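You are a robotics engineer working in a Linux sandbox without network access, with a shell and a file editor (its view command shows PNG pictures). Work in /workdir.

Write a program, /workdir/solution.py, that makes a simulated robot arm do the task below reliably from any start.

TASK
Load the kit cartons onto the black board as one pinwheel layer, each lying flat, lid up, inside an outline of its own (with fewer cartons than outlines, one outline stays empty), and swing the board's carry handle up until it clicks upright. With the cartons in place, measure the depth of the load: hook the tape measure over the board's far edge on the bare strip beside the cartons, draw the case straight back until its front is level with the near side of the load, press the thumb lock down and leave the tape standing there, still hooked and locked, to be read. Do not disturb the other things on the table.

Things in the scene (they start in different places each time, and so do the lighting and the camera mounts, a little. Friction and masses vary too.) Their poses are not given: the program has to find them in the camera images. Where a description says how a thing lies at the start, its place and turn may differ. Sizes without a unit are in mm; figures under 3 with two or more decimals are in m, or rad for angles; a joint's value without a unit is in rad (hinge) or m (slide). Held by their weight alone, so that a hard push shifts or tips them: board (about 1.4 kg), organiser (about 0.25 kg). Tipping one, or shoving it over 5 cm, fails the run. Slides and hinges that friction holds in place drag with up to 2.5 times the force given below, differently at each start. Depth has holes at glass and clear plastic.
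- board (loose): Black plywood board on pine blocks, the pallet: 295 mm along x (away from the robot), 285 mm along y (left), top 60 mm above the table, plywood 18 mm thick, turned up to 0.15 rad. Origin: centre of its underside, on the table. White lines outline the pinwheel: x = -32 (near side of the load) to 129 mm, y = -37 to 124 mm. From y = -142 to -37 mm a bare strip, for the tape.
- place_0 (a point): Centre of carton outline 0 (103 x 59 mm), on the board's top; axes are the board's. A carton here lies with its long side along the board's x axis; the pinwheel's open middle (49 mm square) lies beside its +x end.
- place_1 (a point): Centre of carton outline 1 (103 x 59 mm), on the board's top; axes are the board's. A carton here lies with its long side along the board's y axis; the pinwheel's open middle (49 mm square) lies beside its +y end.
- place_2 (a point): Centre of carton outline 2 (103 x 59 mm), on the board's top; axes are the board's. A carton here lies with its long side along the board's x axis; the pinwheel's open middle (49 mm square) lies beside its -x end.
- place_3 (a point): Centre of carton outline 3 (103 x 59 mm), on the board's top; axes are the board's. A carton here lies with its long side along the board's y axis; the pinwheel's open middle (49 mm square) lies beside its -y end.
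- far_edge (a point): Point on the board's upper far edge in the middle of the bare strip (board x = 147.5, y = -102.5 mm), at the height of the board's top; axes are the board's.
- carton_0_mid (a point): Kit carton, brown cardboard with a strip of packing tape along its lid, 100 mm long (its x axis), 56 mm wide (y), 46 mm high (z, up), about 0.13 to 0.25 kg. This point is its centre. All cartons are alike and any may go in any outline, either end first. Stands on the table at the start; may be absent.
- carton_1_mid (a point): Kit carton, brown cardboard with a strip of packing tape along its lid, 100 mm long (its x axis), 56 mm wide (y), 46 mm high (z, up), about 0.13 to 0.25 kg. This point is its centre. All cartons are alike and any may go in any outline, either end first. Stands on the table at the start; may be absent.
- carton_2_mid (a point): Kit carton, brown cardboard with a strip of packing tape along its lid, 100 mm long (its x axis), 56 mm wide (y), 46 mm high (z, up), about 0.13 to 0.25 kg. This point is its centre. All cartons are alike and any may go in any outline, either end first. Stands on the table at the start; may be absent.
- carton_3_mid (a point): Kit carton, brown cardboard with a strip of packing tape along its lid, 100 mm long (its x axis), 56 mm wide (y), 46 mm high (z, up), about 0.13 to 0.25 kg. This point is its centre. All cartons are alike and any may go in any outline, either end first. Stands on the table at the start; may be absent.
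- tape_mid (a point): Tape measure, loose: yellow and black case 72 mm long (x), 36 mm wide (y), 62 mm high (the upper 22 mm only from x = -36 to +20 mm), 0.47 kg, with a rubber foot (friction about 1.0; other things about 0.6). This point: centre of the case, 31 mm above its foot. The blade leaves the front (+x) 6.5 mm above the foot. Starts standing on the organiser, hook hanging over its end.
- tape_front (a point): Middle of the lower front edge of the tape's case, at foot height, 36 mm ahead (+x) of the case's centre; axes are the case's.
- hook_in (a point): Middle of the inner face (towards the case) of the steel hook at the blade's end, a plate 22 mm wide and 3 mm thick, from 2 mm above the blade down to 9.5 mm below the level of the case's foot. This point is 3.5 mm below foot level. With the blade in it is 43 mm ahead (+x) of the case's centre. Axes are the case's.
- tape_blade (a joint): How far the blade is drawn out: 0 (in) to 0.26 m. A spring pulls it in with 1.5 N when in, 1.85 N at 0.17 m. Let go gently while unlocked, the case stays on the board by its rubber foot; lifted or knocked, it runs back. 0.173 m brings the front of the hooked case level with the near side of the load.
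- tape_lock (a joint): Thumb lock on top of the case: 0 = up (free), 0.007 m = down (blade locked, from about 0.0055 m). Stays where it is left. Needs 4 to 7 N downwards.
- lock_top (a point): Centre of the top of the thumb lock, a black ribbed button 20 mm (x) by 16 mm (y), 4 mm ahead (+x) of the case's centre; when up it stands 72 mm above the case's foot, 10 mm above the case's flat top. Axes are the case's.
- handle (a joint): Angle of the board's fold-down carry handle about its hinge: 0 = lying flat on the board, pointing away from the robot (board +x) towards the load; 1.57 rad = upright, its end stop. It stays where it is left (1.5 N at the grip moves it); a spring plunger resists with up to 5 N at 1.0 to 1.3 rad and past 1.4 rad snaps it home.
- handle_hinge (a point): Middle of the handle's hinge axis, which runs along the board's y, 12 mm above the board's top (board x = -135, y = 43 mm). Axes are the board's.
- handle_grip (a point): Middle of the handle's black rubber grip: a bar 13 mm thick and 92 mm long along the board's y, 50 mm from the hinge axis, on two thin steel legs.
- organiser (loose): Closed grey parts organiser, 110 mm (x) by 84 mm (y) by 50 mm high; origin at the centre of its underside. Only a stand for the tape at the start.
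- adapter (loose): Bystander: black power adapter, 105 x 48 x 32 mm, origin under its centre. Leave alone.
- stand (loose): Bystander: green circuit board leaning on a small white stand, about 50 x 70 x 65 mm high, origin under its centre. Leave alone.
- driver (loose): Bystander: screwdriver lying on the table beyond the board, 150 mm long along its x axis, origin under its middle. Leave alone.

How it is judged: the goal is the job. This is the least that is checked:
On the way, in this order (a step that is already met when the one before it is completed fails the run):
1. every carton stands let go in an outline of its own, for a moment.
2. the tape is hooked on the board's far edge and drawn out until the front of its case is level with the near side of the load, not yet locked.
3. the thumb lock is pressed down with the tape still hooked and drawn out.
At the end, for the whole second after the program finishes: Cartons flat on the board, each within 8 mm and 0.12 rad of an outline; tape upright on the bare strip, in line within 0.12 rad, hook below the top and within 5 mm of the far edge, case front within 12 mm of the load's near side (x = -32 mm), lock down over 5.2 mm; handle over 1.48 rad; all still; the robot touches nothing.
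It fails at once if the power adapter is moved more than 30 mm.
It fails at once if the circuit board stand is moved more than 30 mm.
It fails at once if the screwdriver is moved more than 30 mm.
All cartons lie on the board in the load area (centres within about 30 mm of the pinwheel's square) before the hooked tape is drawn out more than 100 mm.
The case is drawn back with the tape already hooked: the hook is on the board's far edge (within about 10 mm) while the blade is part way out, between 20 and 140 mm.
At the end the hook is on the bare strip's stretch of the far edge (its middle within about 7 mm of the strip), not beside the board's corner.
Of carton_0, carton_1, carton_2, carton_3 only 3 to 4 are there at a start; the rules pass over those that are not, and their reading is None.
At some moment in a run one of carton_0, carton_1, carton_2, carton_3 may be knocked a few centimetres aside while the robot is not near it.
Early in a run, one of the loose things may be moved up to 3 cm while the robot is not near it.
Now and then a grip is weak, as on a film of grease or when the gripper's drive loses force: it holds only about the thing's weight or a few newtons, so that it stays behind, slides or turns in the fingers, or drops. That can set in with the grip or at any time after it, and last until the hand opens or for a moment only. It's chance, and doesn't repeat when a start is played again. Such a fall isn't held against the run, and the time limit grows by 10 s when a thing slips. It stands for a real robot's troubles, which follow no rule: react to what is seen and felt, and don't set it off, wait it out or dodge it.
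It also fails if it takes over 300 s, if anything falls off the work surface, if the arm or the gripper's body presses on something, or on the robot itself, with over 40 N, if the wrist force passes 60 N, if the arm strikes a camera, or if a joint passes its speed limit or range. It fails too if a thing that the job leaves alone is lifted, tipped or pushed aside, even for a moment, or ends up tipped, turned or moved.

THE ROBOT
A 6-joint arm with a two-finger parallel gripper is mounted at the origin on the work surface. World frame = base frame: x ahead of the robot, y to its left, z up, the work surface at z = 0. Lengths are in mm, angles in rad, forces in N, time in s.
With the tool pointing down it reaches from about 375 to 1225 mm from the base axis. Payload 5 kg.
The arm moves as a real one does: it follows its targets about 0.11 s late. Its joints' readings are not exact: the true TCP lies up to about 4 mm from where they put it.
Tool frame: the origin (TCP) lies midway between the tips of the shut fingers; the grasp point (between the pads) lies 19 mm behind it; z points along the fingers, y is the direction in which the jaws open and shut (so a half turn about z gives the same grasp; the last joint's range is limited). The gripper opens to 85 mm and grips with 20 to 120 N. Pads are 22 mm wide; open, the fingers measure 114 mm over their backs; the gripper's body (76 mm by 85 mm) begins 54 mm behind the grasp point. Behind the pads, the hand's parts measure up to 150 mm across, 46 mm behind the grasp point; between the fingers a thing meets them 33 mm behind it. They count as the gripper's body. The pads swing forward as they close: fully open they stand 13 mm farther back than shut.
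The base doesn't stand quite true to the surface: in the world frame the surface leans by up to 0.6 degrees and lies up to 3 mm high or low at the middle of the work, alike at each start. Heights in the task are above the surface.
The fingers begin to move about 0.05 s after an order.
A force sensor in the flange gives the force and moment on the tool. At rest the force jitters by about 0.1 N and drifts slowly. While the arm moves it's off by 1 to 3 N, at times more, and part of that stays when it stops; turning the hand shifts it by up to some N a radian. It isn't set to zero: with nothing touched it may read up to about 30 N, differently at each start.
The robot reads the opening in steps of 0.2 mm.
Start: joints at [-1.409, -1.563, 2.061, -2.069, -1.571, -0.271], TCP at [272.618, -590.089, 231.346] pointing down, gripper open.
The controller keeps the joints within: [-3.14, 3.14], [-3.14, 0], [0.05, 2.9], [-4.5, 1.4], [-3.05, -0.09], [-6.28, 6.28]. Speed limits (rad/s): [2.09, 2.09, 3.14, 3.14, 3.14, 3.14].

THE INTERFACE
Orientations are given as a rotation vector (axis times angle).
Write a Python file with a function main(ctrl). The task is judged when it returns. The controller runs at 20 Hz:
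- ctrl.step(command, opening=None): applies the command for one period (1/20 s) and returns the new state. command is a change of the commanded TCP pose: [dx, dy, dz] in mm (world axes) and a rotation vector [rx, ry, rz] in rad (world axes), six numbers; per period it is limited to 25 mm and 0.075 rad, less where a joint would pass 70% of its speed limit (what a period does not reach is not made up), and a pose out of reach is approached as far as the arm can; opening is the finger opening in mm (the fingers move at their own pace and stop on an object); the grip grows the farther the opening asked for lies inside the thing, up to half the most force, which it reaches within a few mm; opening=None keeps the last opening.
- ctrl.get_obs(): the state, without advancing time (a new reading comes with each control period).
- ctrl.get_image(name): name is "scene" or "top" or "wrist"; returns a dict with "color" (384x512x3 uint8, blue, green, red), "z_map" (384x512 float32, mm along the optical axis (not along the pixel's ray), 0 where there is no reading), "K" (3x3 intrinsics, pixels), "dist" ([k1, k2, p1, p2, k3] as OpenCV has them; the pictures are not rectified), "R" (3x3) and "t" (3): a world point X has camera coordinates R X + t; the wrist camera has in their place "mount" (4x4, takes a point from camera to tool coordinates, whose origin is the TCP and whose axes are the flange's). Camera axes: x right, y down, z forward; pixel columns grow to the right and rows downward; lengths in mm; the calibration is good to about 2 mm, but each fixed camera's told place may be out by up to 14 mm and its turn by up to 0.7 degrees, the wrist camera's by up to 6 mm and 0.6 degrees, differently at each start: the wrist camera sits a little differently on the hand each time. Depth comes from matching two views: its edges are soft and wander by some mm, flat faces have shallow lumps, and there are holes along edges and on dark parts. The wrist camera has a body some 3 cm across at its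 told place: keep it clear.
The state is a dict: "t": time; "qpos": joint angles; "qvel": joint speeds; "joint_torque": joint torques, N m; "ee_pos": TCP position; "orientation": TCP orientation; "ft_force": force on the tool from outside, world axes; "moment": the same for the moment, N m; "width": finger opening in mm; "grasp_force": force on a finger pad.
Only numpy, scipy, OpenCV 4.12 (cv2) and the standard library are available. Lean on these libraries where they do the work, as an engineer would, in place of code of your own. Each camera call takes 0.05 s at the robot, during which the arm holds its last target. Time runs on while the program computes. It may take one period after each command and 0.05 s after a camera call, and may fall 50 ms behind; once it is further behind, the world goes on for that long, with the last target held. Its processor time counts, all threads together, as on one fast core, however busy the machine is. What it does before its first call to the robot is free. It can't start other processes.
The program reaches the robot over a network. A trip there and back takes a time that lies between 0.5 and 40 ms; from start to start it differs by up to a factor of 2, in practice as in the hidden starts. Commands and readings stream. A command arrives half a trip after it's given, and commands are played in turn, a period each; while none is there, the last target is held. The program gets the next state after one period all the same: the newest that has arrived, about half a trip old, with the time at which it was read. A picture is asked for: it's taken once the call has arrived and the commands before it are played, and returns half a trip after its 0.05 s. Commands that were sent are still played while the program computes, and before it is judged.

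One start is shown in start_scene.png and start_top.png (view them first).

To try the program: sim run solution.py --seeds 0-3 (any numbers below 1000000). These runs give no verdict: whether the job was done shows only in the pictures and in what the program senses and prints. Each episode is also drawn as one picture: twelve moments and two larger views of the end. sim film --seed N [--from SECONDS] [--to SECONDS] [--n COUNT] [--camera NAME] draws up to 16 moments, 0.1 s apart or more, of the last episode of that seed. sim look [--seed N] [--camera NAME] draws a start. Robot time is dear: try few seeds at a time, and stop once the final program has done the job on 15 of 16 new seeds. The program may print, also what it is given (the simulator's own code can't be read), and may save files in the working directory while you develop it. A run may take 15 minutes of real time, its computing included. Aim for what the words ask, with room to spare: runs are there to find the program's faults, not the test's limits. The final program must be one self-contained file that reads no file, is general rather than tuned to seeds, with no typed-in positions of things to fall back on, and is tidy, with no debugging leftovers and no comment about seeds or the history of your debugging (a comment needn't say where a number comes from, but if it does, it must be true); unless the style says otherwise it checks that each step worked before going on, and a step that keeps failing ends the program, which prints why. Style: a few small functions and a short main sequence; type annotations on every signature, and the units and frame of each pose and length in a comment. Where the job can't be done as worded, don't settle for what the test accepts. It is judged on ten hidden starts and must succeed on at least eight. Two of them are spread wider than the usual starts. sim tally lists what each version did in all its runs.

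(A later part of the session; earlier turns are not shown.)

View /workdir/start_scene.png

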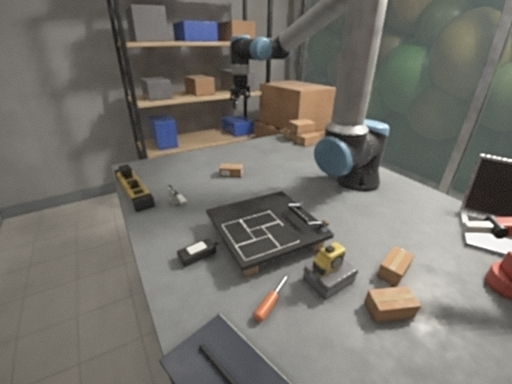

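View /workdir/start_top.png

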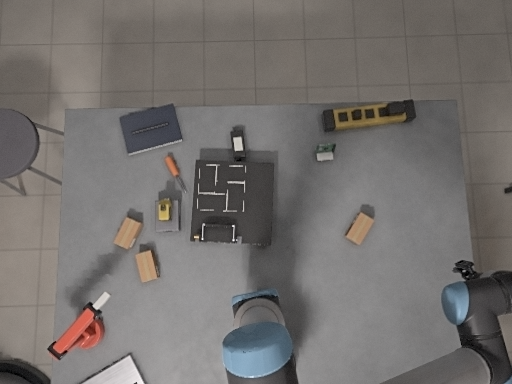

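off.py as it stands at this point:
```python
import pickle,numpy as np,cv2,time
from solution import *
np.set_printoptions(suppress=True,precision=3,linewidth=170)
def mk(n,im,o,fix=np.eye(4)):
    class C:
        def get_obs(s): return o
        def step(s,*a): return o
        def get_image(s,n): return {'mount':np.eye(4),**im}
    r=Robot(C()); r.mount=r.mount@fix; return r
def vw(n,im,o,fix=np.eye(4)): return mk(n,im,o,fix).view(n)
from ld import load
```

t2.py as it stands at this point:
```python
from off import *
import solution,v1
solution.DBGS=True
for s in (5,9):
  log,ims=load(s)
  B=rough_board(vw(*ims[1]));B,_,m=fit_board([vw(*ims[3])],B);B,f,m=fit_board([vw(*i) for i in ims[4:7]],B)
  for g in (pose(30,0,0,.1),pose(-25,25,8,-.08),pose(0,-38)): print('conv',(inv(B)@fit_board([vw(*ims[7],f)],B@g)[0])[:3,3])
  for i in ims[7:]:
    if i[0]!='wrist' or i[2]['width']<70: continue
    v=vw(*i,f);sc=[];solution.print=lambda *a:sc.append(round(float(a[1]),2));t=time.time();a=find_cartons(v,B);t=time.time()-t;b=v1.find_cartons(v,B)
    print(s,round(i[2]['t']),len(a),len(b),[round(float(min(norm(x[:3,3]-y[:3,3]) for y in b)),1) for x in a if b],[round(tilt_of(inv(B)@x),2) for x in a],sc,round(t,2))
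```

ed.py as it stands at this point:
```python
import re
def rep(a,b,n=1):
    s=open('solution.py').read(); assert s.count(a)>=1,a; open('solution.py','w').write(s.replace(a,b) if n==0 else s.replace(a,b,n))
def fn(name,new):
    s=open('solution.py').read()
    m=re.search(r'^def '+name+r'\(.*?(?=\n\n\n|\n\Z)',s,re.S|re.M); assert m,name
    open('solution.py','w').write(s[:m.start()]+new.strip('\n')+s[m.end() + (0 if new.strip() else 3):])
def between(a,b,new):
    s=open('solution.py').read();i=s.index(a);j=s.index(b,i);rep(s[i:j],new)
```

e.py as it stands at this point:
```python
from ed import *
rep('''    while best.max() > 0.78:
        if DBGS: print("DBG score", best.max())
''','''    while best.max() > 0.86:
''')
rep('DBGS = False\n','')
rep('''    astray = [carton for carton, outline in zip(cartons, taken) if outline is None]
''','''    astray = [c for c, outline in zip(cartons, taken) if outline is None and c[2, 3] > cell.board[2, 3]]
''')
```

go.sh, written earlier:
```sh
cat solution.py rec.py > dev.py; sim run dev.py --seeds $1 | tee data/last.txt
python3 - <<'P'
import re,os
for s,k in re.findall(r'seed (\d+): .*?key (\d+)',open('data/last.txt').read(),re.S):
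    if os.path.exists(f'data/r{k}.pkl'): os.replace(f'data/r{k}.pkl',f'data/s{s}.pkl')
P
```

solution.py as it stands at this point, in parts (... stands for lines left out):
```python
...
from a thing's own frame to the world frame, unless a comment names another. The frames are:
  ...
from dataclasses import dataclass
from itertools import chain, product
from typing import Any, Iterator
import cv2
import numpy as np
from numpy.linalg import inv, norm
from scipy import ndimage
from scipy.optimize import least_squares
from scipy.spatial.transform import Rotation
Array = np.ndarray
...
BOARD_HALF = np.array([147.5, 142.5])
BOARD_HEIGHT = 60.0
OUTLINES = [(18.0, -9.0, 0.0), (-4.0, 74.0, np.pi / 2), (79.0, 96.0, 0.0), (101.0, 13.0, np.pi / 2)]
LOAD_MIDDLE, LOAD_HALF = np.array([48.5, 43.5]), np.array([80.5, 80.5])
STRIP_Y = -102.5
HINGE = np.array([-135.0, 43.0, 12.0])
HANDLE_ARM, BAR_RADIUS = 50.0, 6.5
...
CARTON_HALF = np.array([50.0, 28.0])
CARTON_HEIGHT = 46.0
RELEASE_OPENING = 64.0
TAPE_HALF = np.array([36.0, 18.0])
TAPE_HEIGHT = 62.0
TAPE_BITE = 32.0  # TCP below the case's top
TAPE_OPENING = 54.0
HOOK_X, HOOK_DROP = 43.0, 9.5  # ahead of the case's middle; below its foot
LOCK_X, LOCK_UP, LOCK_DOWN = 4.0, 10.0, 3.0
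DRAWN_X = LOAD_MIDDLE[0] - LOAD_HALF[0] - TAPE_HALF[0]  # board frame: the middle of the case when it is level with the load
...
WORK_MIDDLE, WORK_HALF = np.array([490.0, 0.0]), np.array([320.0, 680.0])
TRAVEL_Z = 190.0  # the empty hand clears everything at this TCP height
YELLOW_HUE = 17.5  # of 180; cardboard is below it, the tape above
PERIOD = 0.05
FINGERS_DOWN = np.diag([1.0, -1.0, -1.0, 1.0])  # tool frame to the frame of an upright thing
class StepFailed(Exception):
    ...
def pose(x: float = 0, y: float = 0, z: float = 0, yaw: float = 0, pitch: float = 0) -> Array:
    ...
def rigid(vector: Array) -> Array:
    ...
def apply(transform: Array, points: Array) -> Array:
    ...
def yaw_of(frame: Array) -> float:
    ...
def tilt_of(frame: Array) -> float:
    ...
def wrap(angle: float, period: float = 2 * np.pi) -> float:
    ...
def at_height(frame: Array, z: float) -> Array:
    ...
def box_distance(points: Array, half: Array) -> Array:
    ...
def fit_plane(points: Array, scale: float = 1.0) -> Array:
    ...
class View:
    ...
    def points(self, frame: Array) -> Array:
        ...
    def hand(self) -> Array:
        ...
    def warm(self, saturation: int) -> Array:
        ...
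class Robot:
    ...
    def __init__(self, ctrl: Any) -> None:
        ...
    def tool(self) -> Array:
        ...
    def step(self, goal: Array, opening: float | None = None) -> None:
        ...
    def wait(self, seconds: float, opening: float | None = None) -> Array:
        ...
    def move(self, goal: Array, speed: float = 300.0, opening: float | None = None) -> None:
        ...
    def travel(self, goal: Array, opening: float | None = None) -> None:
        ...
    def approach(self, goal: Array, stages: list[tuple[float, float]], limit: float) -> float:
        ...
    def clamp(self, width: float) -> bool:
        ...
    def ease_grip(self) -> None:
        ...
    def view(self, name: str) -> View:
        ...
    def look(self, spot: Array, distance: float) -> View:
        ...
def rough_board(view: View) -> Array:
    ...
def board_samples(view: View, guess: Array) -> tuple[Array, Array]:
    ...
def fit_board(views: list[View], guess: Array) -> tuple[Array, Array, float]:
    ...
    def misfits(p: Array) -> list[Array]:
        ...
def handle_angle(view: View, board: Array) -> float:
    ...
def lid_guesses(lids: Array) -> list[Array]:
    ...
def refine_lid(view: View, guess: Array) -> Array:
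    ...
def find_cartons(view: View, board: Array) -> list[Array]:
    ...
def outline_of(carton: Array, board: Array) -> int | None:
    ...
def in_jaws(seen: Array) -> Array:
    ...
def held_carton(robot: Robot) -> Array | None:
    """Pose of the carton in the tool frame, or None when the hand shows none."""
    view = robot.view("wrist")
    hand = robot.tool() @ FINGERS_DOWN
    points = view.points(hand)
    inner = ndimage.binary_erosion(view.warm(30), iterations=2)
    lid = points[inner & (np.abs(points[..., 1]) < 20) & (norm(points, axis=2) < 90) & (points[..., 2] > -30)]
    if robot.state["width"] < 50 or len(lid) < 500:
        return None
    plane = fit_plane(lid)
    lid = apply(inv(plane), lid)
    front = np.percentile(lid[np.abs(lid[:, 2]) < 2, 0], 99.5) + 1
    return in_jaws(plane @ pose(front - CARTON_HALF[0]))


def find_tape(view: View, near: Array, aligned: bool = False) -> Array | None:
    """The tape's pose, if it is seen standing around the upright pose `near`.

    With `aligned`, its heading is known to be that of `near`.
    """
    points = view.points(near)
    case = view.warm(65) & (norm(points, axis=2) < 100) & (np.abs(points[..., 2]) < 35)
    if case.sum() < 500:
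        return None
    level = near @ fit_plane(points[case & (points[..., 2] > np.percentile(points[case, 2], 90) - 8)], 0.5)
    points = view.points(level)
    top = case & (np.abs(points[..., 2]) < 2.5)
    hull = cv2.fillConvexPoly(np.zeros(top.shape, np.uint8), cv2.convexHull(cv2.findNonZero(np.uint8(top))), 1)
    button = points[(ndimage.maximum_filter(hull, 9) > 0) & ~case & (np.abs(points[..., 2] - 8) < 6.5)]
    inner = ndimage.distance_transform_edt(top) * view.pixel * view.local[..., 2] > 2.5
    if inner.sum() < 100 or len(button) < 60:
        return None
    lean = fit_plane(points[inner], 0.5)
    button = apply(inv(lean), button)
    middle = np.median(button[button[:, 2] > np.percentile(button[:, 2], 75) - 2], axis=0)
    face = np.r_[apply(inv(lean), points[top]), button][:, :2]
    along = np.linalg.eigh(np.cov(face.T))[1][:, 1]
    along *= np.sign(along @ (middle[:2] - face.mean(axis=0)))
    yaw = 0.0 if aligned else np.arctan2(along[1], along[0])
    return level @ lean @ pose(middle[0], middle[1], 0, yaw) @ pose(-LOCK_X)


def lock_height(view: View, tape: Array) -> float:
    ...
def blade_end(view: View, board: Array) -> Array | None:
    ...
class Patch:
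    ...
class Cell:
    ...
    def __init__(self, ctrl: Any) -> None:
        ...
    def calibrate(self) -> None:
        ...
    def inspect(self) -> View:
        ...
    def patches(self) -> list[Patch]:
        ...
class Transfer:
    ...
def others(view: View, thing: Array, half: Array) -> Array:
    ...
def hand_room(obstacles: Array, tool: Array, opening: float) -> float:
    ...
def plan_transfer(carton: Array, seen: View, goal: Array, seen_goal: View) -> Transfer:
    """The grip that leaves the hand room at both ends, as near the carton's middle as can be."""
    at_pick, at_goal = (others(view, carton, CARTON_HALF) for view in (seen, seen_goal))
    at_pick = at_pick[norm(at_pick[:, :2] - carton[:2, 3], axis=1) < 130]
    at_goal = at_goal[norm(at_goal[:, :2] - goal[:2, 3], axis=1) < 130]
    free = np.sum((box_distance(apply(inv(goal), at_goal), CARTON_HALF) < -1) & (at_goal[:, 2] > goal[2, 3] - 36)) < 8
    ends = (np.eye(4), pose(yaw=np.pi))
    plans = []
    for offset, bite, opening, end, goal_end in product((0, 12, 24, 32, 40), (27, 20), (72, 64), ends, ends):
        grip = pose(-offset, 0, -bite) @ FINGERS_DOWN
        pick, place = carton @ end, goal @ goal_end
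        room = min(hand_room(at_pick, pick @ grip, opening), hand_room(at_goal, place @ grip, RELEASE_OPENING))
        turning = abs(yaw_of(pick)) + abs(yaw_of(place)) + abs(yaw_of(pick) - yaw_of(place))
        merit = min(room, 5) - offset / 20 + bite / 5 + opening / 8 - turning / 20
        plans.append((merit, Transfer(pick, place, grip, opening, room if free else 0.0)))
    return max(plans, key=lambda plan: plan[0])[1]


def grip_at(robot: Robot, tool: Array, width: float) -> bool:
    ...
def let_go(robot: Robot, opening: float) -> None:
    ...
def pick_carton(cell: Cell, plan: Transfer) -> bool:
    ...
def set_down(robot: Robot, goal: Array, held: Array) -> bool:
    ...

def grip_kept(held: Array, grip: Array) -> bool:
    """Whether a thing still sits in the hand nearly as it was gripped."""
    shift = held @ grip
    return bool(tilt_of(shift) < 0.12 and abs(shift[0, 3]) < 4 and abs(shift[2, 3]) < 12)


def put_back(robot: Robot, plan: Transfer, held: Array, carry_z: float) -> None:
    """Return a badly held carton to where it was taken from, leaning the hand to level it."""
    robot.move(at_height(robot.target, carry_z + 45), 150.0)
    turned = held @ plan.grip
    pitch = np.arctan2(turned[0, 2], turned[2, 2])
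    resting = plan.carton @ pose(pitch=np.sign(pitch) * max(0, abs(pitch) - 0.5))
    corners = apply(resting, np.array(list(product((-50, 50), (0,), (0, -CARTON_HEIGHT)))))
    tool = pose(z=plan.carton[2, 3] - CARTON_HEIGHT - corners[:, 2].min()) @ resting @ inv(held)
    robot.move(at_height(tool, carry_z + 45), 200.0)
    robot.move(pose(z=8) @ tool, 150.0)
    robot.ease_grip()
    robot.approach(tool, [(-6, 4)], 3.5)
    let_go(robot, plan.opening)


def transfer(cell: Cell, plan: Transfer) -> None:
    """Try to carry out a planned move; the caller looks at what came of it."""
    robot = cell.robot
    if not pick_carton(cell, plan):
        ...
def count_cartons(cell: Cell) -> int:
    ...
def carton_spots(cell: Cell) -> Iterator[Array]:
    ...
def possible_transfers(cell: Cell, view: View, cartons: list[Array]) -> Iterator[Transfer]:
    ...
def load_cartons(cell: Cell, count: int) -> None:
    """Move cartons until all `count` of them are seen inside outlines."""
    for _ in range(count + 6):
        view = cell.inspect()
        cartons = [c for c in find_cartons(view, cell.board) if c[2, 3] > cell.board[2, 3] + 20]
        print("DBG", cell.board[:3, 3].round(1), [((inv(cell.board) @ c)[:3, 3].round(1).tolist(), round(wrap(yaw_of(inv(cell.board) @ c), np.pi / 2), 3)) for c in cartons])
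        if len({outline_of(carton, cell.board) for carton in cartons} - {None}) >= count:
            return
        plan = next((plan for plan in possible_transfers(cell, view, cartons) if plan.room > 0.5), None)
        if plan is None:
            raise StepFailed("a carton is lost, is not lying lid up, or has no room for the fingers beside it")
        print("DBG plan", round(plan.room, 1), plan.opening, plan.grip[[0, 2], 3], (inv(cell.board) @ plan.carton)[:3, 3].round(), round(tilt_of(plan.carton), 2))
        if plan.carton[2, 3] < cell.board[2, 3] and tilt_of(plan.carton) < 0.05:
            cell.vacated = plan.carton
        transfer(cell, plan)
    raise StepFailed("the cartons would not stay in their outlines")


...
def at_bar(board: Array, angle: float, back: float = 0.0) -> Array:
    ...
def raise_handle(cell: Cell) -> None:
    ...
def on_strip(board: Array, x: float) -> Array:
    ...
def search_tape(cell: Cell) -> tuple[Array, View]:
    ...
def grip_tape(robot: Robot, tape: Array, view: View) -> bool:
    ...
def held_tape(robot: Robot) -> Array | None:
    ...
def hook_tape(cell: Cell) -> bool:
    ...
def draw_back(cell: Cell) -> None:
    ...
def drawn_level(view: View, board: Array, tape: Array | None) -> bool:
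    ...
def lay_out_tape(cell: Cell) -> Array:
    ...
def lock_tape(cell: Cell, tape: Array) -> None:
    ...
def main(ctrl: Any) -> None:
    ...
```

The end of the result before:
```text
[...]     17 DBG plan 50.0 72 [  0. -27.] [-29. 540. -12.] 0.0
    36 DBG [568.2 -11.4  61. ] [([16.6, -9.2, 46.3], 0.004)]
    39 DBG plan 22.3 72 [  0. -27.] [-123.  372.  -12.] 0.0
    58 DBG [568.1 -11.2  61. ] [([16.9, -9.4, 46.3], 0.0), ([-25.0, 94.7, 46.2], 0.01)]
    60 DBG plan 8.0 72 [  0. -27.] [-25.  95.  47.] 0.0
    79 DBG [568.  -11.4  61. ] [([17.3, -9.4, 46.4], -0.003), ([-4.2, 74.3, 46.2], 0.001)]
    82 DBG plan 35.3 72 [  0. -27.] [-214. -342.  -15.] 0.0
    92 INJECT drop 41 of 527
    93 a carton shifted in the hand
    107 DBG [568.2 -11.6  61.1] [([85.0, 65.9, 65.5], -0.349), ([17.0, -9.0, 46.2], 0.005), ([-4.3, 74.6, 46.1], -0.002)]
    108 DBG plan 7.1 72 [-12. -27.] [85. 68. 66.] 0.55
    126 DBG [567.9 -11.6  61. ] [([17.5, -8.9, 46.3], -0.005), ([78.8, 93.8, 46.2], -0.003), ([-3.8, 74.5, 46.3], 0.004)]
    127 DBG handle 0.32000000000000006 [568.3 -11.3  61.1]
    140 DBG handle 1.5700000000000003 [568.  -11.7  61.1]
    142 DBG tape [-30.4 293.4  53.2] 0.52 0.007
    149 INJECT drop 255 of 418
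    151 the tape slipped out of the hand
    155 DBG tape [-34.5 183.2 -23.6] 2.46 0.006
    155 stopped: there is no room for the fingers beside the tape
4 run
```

```bash
cd /workdir; cat > t2.py <<'E'
from off import *
o=[]
for s,ts in ((11,(41,55,69,200)),(12,(38,56,81,200)),(13,(55,71,141,200)),(14,(93,107,153,155))):
  log,ims=load(s)
  for t in ts:
    i=[i for i in ims if i[0]=='top'][-1] if t==200 else min([i for i in ims if i[0]=='wrist' or t==153],key=lambda i:abs(i[2]['t']-t))
    c=i[1]['color']
    if i[0]=='top': c=cv2.resize(c[90:318,100:404],(512,384),interpolation=cv2.INTER_CUBIC)
    o.append(cv2.putText(c.copy(),f"{s} {i[2]['t']:.0f}",(5,25),0,.9,(0,0,255),2))
cv2.imwrite('m.png',np.vstack([np.hstack(o[i:i+4]) for i in (0,4,8,12)]))
E
python3 t2.py; grep -n "patches" data/last.txt | awk 'NR%1==0' | cut -c1-260 | grep -E " (38|4[0-9]|13[0-9]|14[0-9]|11[0-9]|15[0-9]) DBG"
```

View /workdir/m.png

```text
24:    42 DBG patches [([100.0, -65.0, 21.0], 1350, 14.0), ([70.0, -364.0, -14.0], 5132, 15.0), ([-34.0, 349.0, -15.0], 5611, 15.0), ([-38.0, 226.0, -16.0], 5709, 15.0), ([-157.0, 441.0, 43.0], 3996, 26.0)]
52:    111 DBG patches [([6.0, 193.0, -9.0], 12306, 15.0), ([97.0, -65.0, 36.0], 1361, 14.0), ([-158.0, 441.0, 39.0], 3886, 26.0)]
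61:    133 DBG patches [([99.0, -63.0, 31.0], 1402, 14.0), ([6.0, 194.0, -12.0], 5634, 15.0), ([-155.0, 442.0, 40.0], 3890, 27.0)]
62:    140 DBG patches [([59.0, -62.0, 40.0], 3480, 14.0), ([7.0, 194.0, -12.0], 5416, 15.0), ([-155.0, 442.0, 40.0], 3953, 26.0)]
110:    111 DBG patches [([38.0, -169.0, -13.0], 6069, 14.0), ([-51.0, 33.0, 60.0], 3737, 14.0), ([-244.0, 361.0, 35.0], 4174, 25.0)]
135:    42 DBG patches [([7.0, 241.0, -15.0], 5282, 14.0), ([-25.0, -279.0, -16.0], 5576, 14.0), ([-89.0, 357.0, -15.0], 5364, 14.0), ([-192.0, 476.0, -15.0], 6020, 14.0), ([-176.0, -375.0, 42.0], 3651, 23.0)]
169:    119 DBG patches [([39.0, 213.0, -7.0], 4930, 14.0), ([-194.0, 475.0, -15.0], 5888, 14.0), ([-174.0, -376.0, 42.0], 3662, 23.0)]
178:    142 DBG patches [([41.0, 212.0, -6.0], 4913, 14.0), ([-173.0, -375.0, 42.0], 3718, 23.0)]
179:    148 DBG patches [([37.0, 213.0, -7.0], 4773, 14.0), ([-176.0, -376.0, 40.0], 3659, 23.0)]
236:    140 DBG patches [([-38.0, 287.0, 36.0], 3761, 21.0)]
242:    154 DBG patches [([-34.0, 176.0, -23.0], 2920, 21.0)]
```

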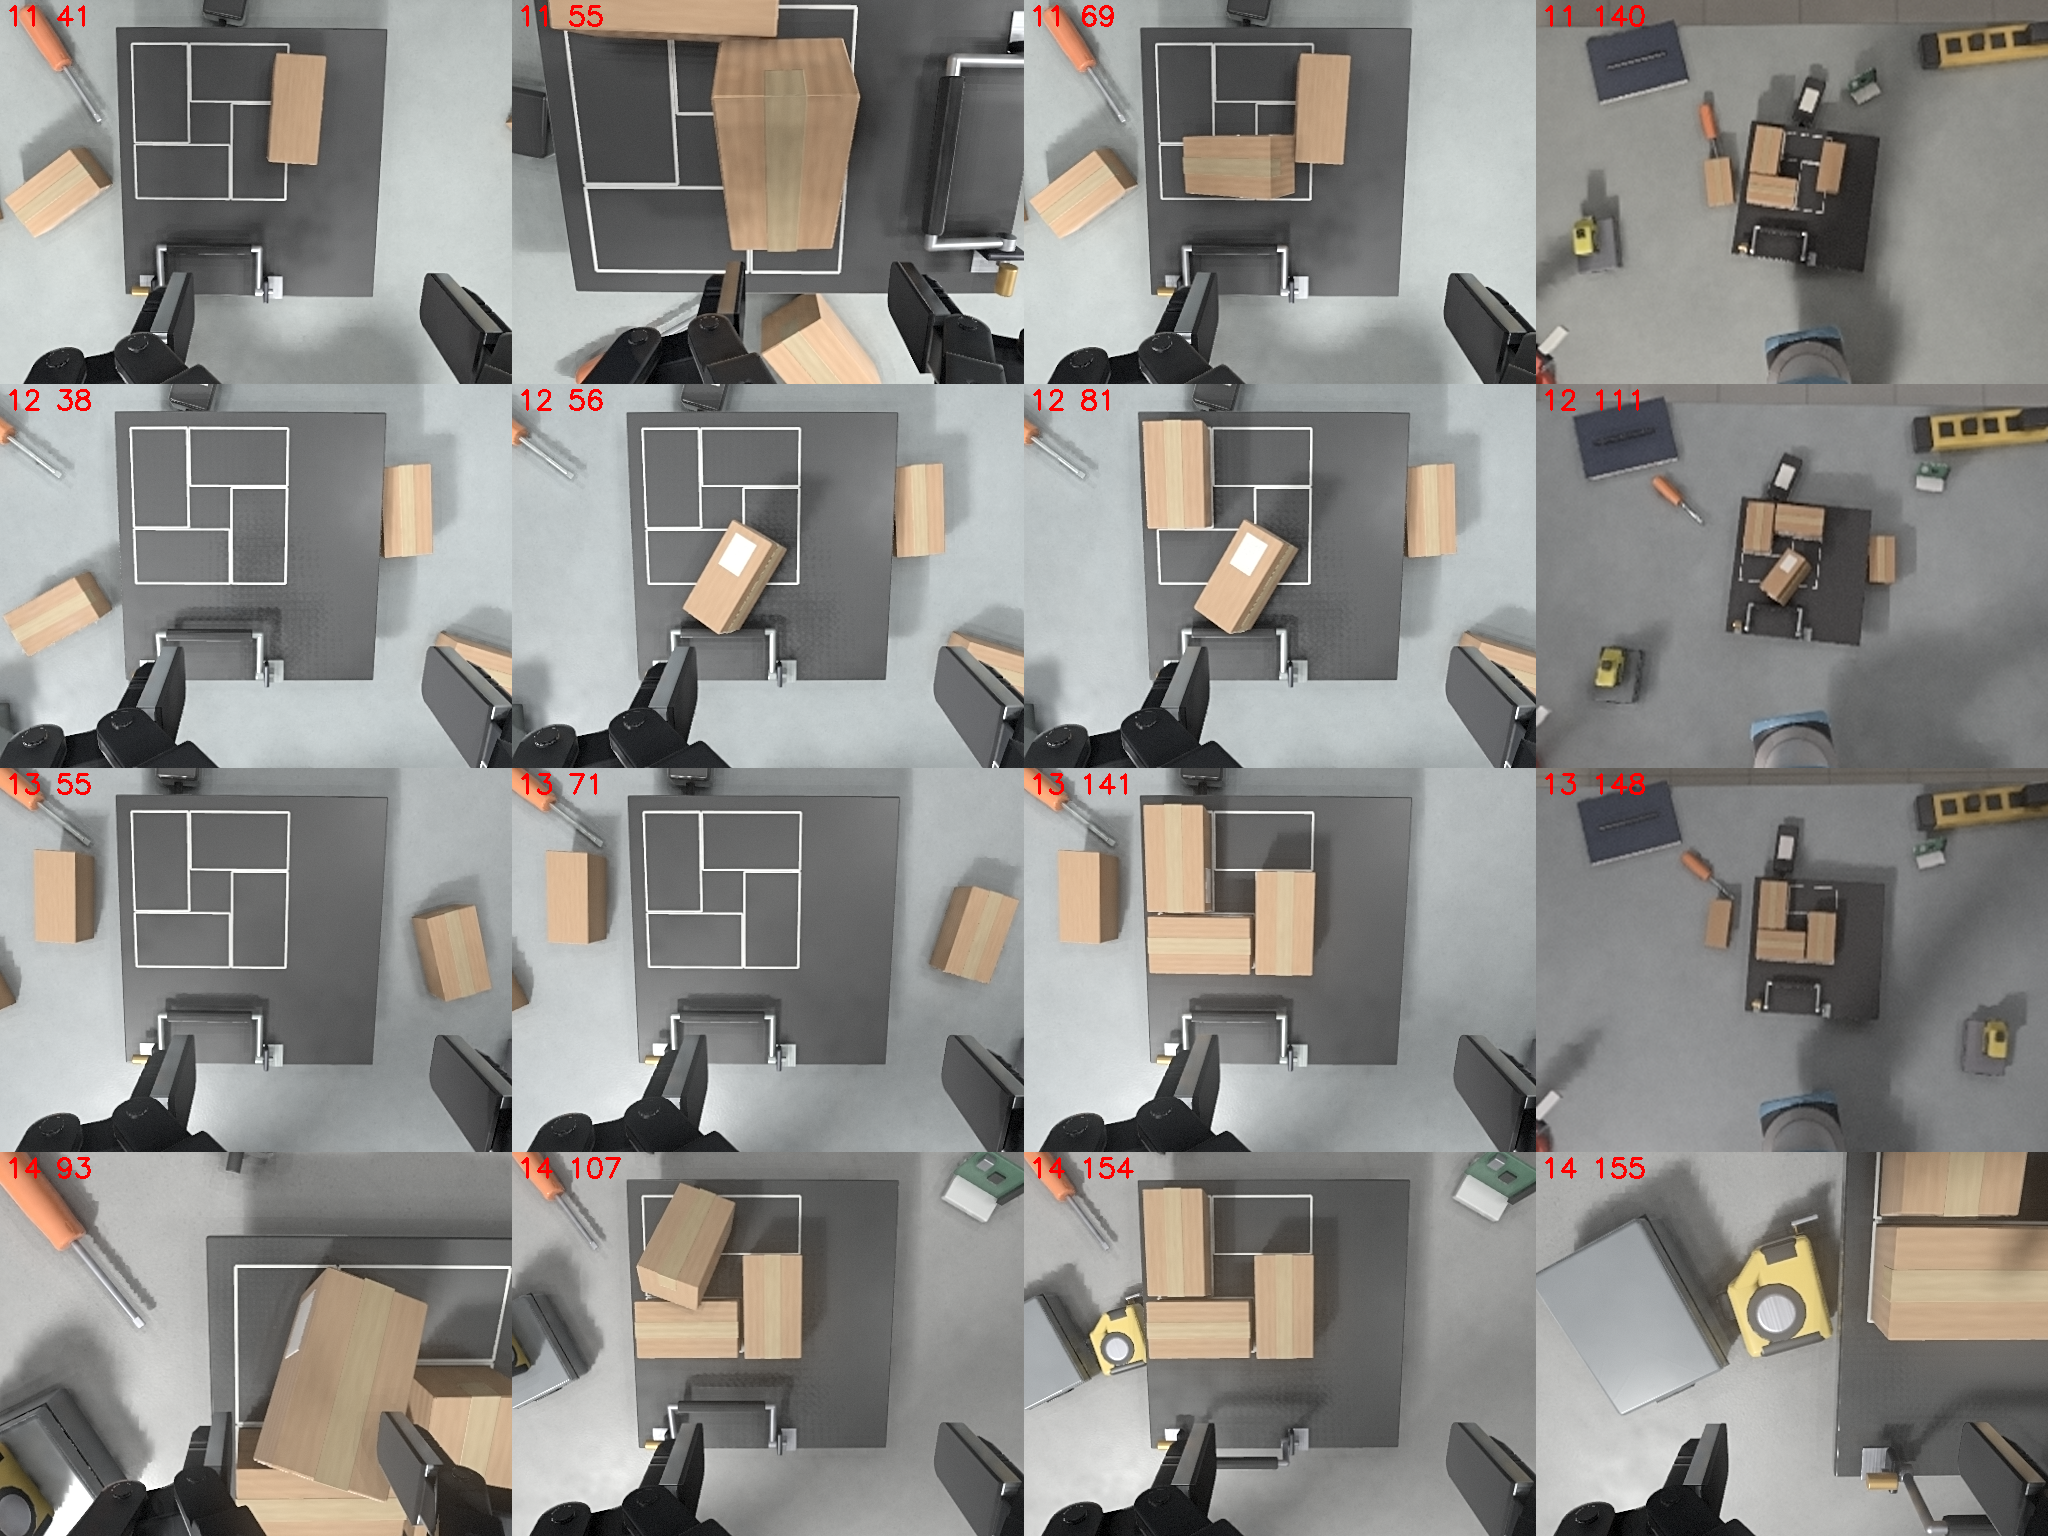

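```bash
cd /workdir; cat > e.py <<'E'
from ed import *
fn('transfer','''
def carry(robot: Robot, goal: Array) -> None:
    """Take the held carton level to a tool pose, end first: dropped that way, it does not roll over."""
    start = robot.target
    way = goal[:3, 3] - start[:3, 3]
    if norm(way) > 120:
        heading = np.arctan2(way[1], way[0])
        heading = min(heading, heading + np.pi,
                      key=lambda yaw: abs(wrap(yaw - yaw_of(start))) + abs(wrap(yaw - yaw_of(goal))))
        for end in (start, goal):
            robot.move(pose(*end[:3, 3], heading) @ FINGERS_DOWN, 250.0)
    robot.move(goal, 150.0)


def transfer(cell: Cell, plan: Transfer) -> None:
    """Try to carry out a planned move; the caller looks at what came of it."""
    robot = cell.robot
    if not pick_carton(cell, plan):
        print("a carton could not be gripped where it had been seen")
        return let_go(robot, plan.opening)
    carry_z = cell.board[2, 3] + 102
    robot.move(at_height(robot.target, carry_z), 250.0)
    if grip_kept(held := held_carton(robot), plan.grip):
        carry(robot, at_height(plan.goal @ plan.grip, carry_z))
        if grip_kept(held := held_carton(robot), plan.grip) and set_down(robot, plan.goal, held):
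            return let_go(robot, RELEASE_OPENING)
    if held is None:
        print("a carton slipped out of the hand")
    else:
        print("a carton shifted in the hand or found its place blocked; putting it back")
        put_back(robot, plan, held, carry_z + 45)
    let_go(robot, plan.opening)
''')
fn('grip_kept','''
def grip_kept(held: Array | None, grip: Array) -> bool:
    """Whether a carton still sits in the hand nearly as it was gripped."""
    if held is None:
        return False
    shift = held @ grip
    return bool(tilt_of(shift) < 0.12 and abs(shift[0, 3]) < 4 and abs(shift[2, 3]) < 10)
''')
fn('put_back','''
def put_back(robot: Robot, plan: Transfer, held: Array, carry_z: float) -> None:
    """Return a badly held carton to where it was taken from, leaning the hand up to 0.5 rad to level it."""
    turned = held @ plan.grip
    pitch = np.arctan2(turned[0, 2], turned[2, 2])
    left = np.sign(pitch) * max(0, abs(pitch) - 0.5)
    lift = CARTON_HALF[0] * abs(np.sin(left)) + CARTON_HEIGHT * (np.cos(left) - 1)  # keeps its lower edge up
    tool = plan.carton @ pose(z=lift, pitch=left) @ inv(held)
    robot.move(at_height(robot.target, carry_z), 150.0)
    carry(robot, at_height(tool, carry_z))
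    robot.move(pose(z=8) @ tool, 150.0)
    robot.ease_grip()
    robot.approach(tool, [(-6, 4)], 3.5)
''')
rep('''    along = np.linalg.eigh(np.cov(face.T))[1][:, 1]
''','''    variances, axes = np.linalg.eigh(np.cov(face.T))
    if np.sqrt(12 * variances[0]) > 2.5 * TAPE_HALF[1]:  # too wide: this is the case's side
        return None
    along = axes[:, 1]
''')
E
python3 e.py; sed -i 's/d>120 and/d>121 and/' inj.py;  bash goi.sh 11-13 4 0.7 0
```

```text
seed 11: stopped at 90.43 s: the arm or the gripper's body pressed on something with over 40 N (arm wrist1 on board_c0) (90.43 s, 3.78 s of it while the program computed)
  peaks (forces smoothed over 0.04 s; joint_speed as a share of its limit): {'wrist_N': 14.7, 'joint_speed': 0.42}
  printed:
    0 key 96924
    11 DBG cal [541.8  28.7  61.3] [-0.9 -4.4 -0.5] 1.4805362750764883
    14 DBG [541.8  29.4  61.2] []
    16 DBG plan 46.0 72 [  0. -27.] [ 165. -238.  -15.] 0.0
    22 a grip feels weak
    27 INJECT drop 163 of 272
    29 a carton slipped out of the hand
    32 DBG [541.6  29.1  61.2] []
    34 DBG plan 48.2 72 [  0. -27.] [ 110. -266.  -15.] 0.0
    44 INJECT drop 103 of 273
    47 a carton slipped out of the hand
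    50 DBG [541.8  29.7  61.3] [([44.0, -91.2, 46.0], 0.37)]
    51 DBG plan 50.0 72 [  0. -27.] [ 44. -92.  45.] 0.0
    69 DBG [541.7  29.2  61.3] [([17.2, -8.5, 45.9], 0.008)]
    72 DBG plan 30.8 72 [  0. -27.] [  72. -364.  -15.] 0.0
    82 INJECT drop 52 of 445
    83 a carton shifted in the hand or found its place blocked; putting it back
seed 12: ran (201.85 s, 9.2 s of it while the program computed)
  peaks (forces smoothed over 0.04 s; joint_speed as a share of its limit): {'wrist_N': 23.21, 'joint_speed': 0.44}
  printed:
    0 key 53429
    11 DBG cal [556.4  19.9  61.8] [-0.3 -0.   5.8] 1.4117768381724374
    14 DBG [556.7  20.   61.7] []
    17 DBG plan 50.0 72 [  0. -27.] [   9. -416.  -15.] 0.0
    19 a carton could not be gripped where it had been seen
    23 DBG [556.5  19.5  61.7] []
    26 DBG plan 50.0 72 [  0. -27.] [  62. -400.  -15.] 0.0
    35 INJECT drop 105 of 394
    38 a carton slipped out of the hand
    41 DBG [556.7  20.3  61.8] [([33.5, -101.5, 46.2], 0.143)]
    42 DBG plan 50.0 72 [  0. -27.] [  34. -102.   46.] 0.0
    61 DBG [556.4  19.4  61.7] [([17.0, -8.2, 46.1], -0.009)]
    63 DBG plan 30.5 72 [  0. -27.] [-75. 233. -13.] 0.0
    72 INJECT drop 19 of 174
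    73 a carton slipped out of the hand
    77 DBG [556.5  19.6  61.6] [([16.4, -9.6, 46.3], 0.032), ([-13.5, 80.5, 46.3], 0.416)]
    78 DBG plan 17.4 72 [  0. -27.] [-13.  82.  46.] 0.0
    96 DBG [556.6  19.9  61.7] [([16.2, -9.8, 46.2], 0.029), ([-4.1, 74.1, 46.3], 0.002)]
    99 DBG plan 34.7 72 [  0. -27.] [-139.  502.  -12.] 0.0
    109 INJECT drop 41 of 460
    111 a carton slipped out of the hand
    114 DBG [556.6  19.8  61.8] [([16.4, -9.5, 46.1], 0.031), ([-7.9, 71.9, 46.2], 0.039), ([54.8, 109.1, 46.2], 0.141)]
    115 DBG plan 8.1 72 [-40. -27.] [ 55. 111.  46.] 0.0
    133 DBG [556.5  19.7  61.8] [([82.0, 94.2, 46.2], -0.004), ([16.1, -9.3, 46.2], 0.025), ([-8.0, 72.3, 46.1], 0.043)]
    136 DBG plan 8.4 72 [-24. -27.] [-148. -284.  -15.] 0.0
    146 INJECT drop 175 of 384
    148 a carton slipped out of the hand
    152 DBG [556.7  19.8  61.7] [([82.3, 93.9, 46.1], -0.011), ([14.7, -7.6, 46.2], -0.04), ([-4.3, -91.5, 46.3], -0.299), ([-7.7, 71.8, 46.2], 0.029)]
    153 DBG plan 8.8 72 [-24. -27.] [ -5. -93.  46.] 0.0
    174 DBG [556.6  20.   61.5] [([81.6, 94.1, 46.8], -0.004), ([14.4, -7.9, 46.4], -0.032), ([-8.0, 71.8, 46.5], 0.037), ([100.5, 13.4, 46.5], 0.015)]
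    181 DBG plan 6.1 72 [-24. -27.] [-8. 72. 47.] 0.0
    200 stopped: the cartons would not stay in their outlines
seed 13: ran (243.22 s, 10.21 s of it while the program computed)
  peaks (forces smoothed over 0.04 s; joint_speed as a share of its limit): {'wrist_N': 30.57, 'joint_speed': 0.51}
  printed:
    0 key 33345
    11 DBG cal [565.5  -3.4  61.2] [-2.6 -3.1  5. ] 1.2350431698658326
    14 DBG [565.6  -3.4  61.2] []
    16 DBG plan 45.6 72 [  0. -27.] [ 25. 268. -13.] 0.0
    25 INJECT drop 247 of 277
    29 a carton slipped out of the hand
    31 DBG [565.8  -2.9  61.1] []
    34 DBG plan 50.0 72 [  0. -27.] [ 16. 246. -13.] 0.0
    42 INJECT drop 233 of 256
    46 a carton slipped out of the hand
    48 DBG [565.7  -3.   61.3] []
    50 DBG plan 50.0 72 [  0. -27.] [ 22. 234. -13.] 0.0
    59 INJECT drop 191 of 244
    62 a carton slipped out of the hand
    65 DBG [565.8  -3.3  61.3] []
    67 DBG plan 33.1 72 [  0. -27.] [  8. 284. -13.] 0.0
    76 a carton slipped out of the hand
    79 DBG [565.5  -2.9  61.2] []
    81 DBG plan 50.0 72 [  0. -27.] [ 16. 268. -13.] 0.0
    89 INJECT drop 250 of 276
    93 a carton slipped out of the hand
    95 DBG [565.8  -3.7  61.1] []
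    98 DBG plan 44.0 72 [  0. -27.] [ -20. -238.  -15.] 0.0
    118 DBG [565.8  -3.6  61.2] [([16.8, -9.4, 46.2], 0.013)]
    121 DBG plan 29.8 72 [  0. -27.] [-87. 358. -13.] 0.0
    142 DBG [565.7  -3.1  61.1] [([17.0, -9.7, 46.3], 0.006), ([-3.9, 74.0, 46.3], -0.004)]
    144 DBG plan 34.6 72 [  0. -27.] [-70. 224. -13.] 0.0
    167 DBG [565.8  -3.1  61.1] [([17.1, -9.8, 46.3], 0.003), ([78.1, 94.5, 46.3], 0.004), ([-3.9, 73.8, 46.2], -0.009)]
    170 DBG plan 9.0 72 [-24. -27.] [-192.  479.  -12.] 0.0
    193 DBG [565.8  -3.   61. ] [([16.8, -9.8, 46.4], -0.001), ([77.8, 94.1, 46.3], 0.005), ([-3.8, 73.6, 46.4], -0.005), ([100.4, 13.3, 46.3], -0.002)]
    194 DBG handle 0.06000000000000001 [565.8  -3.3  61.1]
    207 DBG handle 1.5700000000000003 [565.5  -3.3  61.1]
    210 DBG tape [-173.3 -383.1   50.8] -0.12 0.019
    232 DBG strip [-1.9  1.1 -0. ] 0.023 0.023 [-0.03575897  6.0049133 ] 10.66375732421875 [566.   -3.4  61.3]
    240 DBG strip [-1.3  0.9 -0.2] -0.017 0.011 [-0.58989716  5.955017  ] 3.7135162353515625 [565.8  -3.1  61.3]
    240 DBG [565.5  -3.4  61.2] [([17.2, -9.2, 46.1], 0.0), ([77.8, 94.8, 46.1], 0.008), ([-3.7, 74.3, 46.2], -0.005), ([100.6, 14.2, 46.0], -0.002)]
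    240 done
3 run
```

```bash
cd /workdir; cat > e.py <<'E'
from ed import *
fn('put_back','''
def put_back(robot: Robot, plan: Transfer, held: Array, carry_z: float) -> None:
    """Return a badly held carton to where it was taken from, leaning the hand a little to level it."""
    turned = plan.grip @ held  # carton frame
    pitch = np.arctan2(turned[0, 2], turned[2, 2])
    left = pitch - np.clip(pitch, -0.35, 0.35)  # the carton falls flat by this much when let go
    lift = CARTON_HALF[0] * abs(np.sin(left)) + CARTON_HEIGHT * (np.cos(left) - 1)  # keeps its lower edge up
    tool = plan.carton @ pose(z=lift, pitch=left) @ inv(held)
    robot.move(at_height(robot.target, carry_z), 150.0)
    carry(robot, at_height(tool, carry_z))
    robot.move(pose(z=8 + 30 * abs(pitch)) @ tool, 150.0)
    robot.ease_grip()
    robot.approach(tool, [(-6, 5)], 3.5)
''')
rep('if robot.state["width"] < 50 or len(lid) < 500','if robot.state["width"] < 50 or robot.state["grasp_force"] < 2 or len(lid) < 500')
rep('range(count + 6)','range(count + 9)')
E
python3 e.py
cat > inj2.py <<'E'

_held=held_carton; N=dict(c=0,t=0,d=0)
def held_carton(robot):
    if N['c']<3 and robot.state['grasp_force']>40 and (abs(robot.target[1,3])>170 or N['c']==2) and not (N['c']==2 and abs(robot.target[1,3])>170):
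        N['c']+=1; print('INJECT turn'); robot.ease_grip()
        op=robot.state['width']; 
        for k in range(4):
            robot.wait(0.15,op); op+=np.clip((robot.state['grasp_force']-(3.5,2.5,3)[N['c']-1])/50,-.6,.6)*0.9
        robot.wait(0.3,op); print('force',robot.state['grasp_force']); robot.wait(0.3,41)
    return _held(robot)
_move=Robot.move
def move(self,goal,speed=300.0,opening=None):
    d=norm(goal[:2,3]-self.target[:2,3])
    if self.state['grasp_force']>40 and 30<self.state['width']<45 and d>90 and N['t' if speed>100 else 'd']<1:
        N['t' if speed>100 else 'd']+=1; left=25 if speed>100 else 80; st=self.step; on=[]
        def step(g,op=None):
            if norm(goal[:2,3]-g[:2,3])<left and not on: on.append(1); print('INJECT tape drop',left,'of',round(d)); op=37
            st(g,op)
        self.step=step; _move(self,goal,speed,opening); del self.step
    else: _move(self,goal,speed,opening)
Robot.move=move
E
sed 's/cat solution.py rec.py/(sed "s|product((0, 12, 24, 32, 40)|product((24, 32, 40)|" solution.py; cat inj2.py rec.py)/' go.sh > goi2.sh; bash goi2.sh 20
```

```text
seed 20: ran (222.14 s, 6.75 s of it while the program computed)
  peaks (forces smoothed over 0.04 s; joint_speed as a share of its limit): {'wrist_N': 27.36, 'joint_speed': 0.45}
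  printed:
    0 key 137974
    11 DBG cal [537.8 -15.1  61.3] [-1.1 -1.1  4.8] 1.440345059437243
    14 DBG [538.3 -15.1  61.3] []
    16 DBG plan 50.0 72 [-24. -27.] [ 33. 311. -13.] 0.0
    18 DBG recheck [ 0.   0.5 -0.3] -0.0
    21 DBG gap 0.0
    22 a grip feels weak
    24 INJECT turn
    25 force 3.1462563201785088
    26 DBG held [ 9.7 -0.2  9.2] [-0.001  0.906  0.   ]
    26 a carton shifted in the hand or found its place blocked; putting it back
    35 DBG gap 8.6
    38 DBG [538.4 -15.2  61.2] []
    41 DBG plan 50.0 72 [-24. -27.] [ 16. 319. -13.] 0.0
    43 DBG recheck [ 0.4  0.5 -0.3] -0.002
    46 DBG gap 0.0
    47 INJECT turn
    49 force 0.0
    50 a carton slipped out of the hand
    53 DBG [538.3 -14.7  61.2] []
    56 DBG plan 29.0 72 [-24. -27.] [-108.  375.  -12.] 0.0
    57 DBG recheck [ 0.1  0.6 -0.3] 0.002
    60 DBG gap 0.0
    62 DBG held [24.1  0.1 26.3] [0.006 0.002 0.   ]
    67 INJECT turn
    69 force 2.4260256439447403
    70 DBG held [ 0.2  0.2 15.9] [-0.011  1.178  0.   ]
    70 a carton shifted in the hand or found its place blocked; putting it back
    82 DBG gap 24.7
    85 DBG [538.2 -14.8  61.2] []
    88 DBG plan 38.3 72 [-24. -27.] [-132.  387.  -13.] 0.0
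    90 DBG recheck [ 0.2  0.5 -0.4] -0.002
    93 DBG gap 0.0
    95 DBG held [24.  -0.  26.2] [ 0.001 -0.     0.   ]
    101 DBG held [24.1 -0.2 26.2] [ 0.004 -0.001  0.   ]
    107 DBG gap -0.6
    110 DBG [538.5 -14.8  61.2] [([16.7, -9.4, 46.2], -0.002)]
    112 DBG plan 21.4 72 [-24. -27.] [-147.  254.  -13.] 0.0
    115 DBG recheck [ 0.5  0.6 -0.4] 0.006
    118 DBG gap 0.0
    120 DBG held [24.6  0.2 26.1] [-0.001 -0.002  0.   ]
    124 DBG held [24.6  0.4 26.1] [ 0.    -0.001  0.   ]
    130 DBG gap -0.5
    134 DBG [538.1 -14.7  61.1] [([17.2, -9.8, 46.3], 0.004), ([-3.9, 72.2, 46.1], 0.007)]
    139 DBG plan 20.6 72 [-24. -27.] [-230. -380.  -15.] 0.0
    141 DBG recheck [ 0.7  0.4 -0.3] -0.0
    144 DBG gap 0.0
    146 DBG held [24.3 -0.1 26.2] [0.002 0.003 0.   ]
    153 DBG held [24.4  0.2 26.1] [-0.001  0.005  0.   ]
    159 DBG gap -0.2
    162 DBG [538.1 -15.2  61.2] [([17.2, -9.1, 46.2], 0.001), ([77.9, 94.9, 46.1], 0.003), ([-4.0, 72.8, 46.1], 0.007)]
    162 DBG handle 0.21000000000000008 [538.2 -14.8  61.1]
    167 DBG gap 0.0
    176 DBG handle 1.5700000000000003 [538.2 -15.3  61.2]
    178 DBG tape [  38.  -256.4   50.2] 0.36 0.017
    181 DBG gap 0.0
    183 DBG held [ 5.9  0.6 31.4] [ 0.008  0.02  -0.   ]
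    184 INJECT tape drop 25 of 172
    184 DBG held [-1.7  2.1  1. ] [-0.315  0.004 -0.   ]
    188 DBG gap 5.4
    192 DBG tape [ 104.5 -123.4   60.8] 0.08 0.022
    196 DBG gap 0.0
    197 DBG held [ 6.   0.5 31.3] [ 0.016  0.023 -0.   ]
    198 DBG held [ 6.8  2.5 31.4] [ 0.011  0.016 -0.   ]
    203 DBG gap -1.0
    204 DBG held [ 6.3  0.5 30.8] [ 0.011  0.032 -0.   ]
    207 INJECT tape drop 80 of 180
    210 DBG gap -2.0
    213 DBG strip [85.2  1.1  0.1] 0.057 0.013 [0.75444794 6.4213257 ] 10.224700927734375 [538.3 -15.1  61.1]
    220 stopped: the tape measure is nowhere to be seen upright
1 run
```

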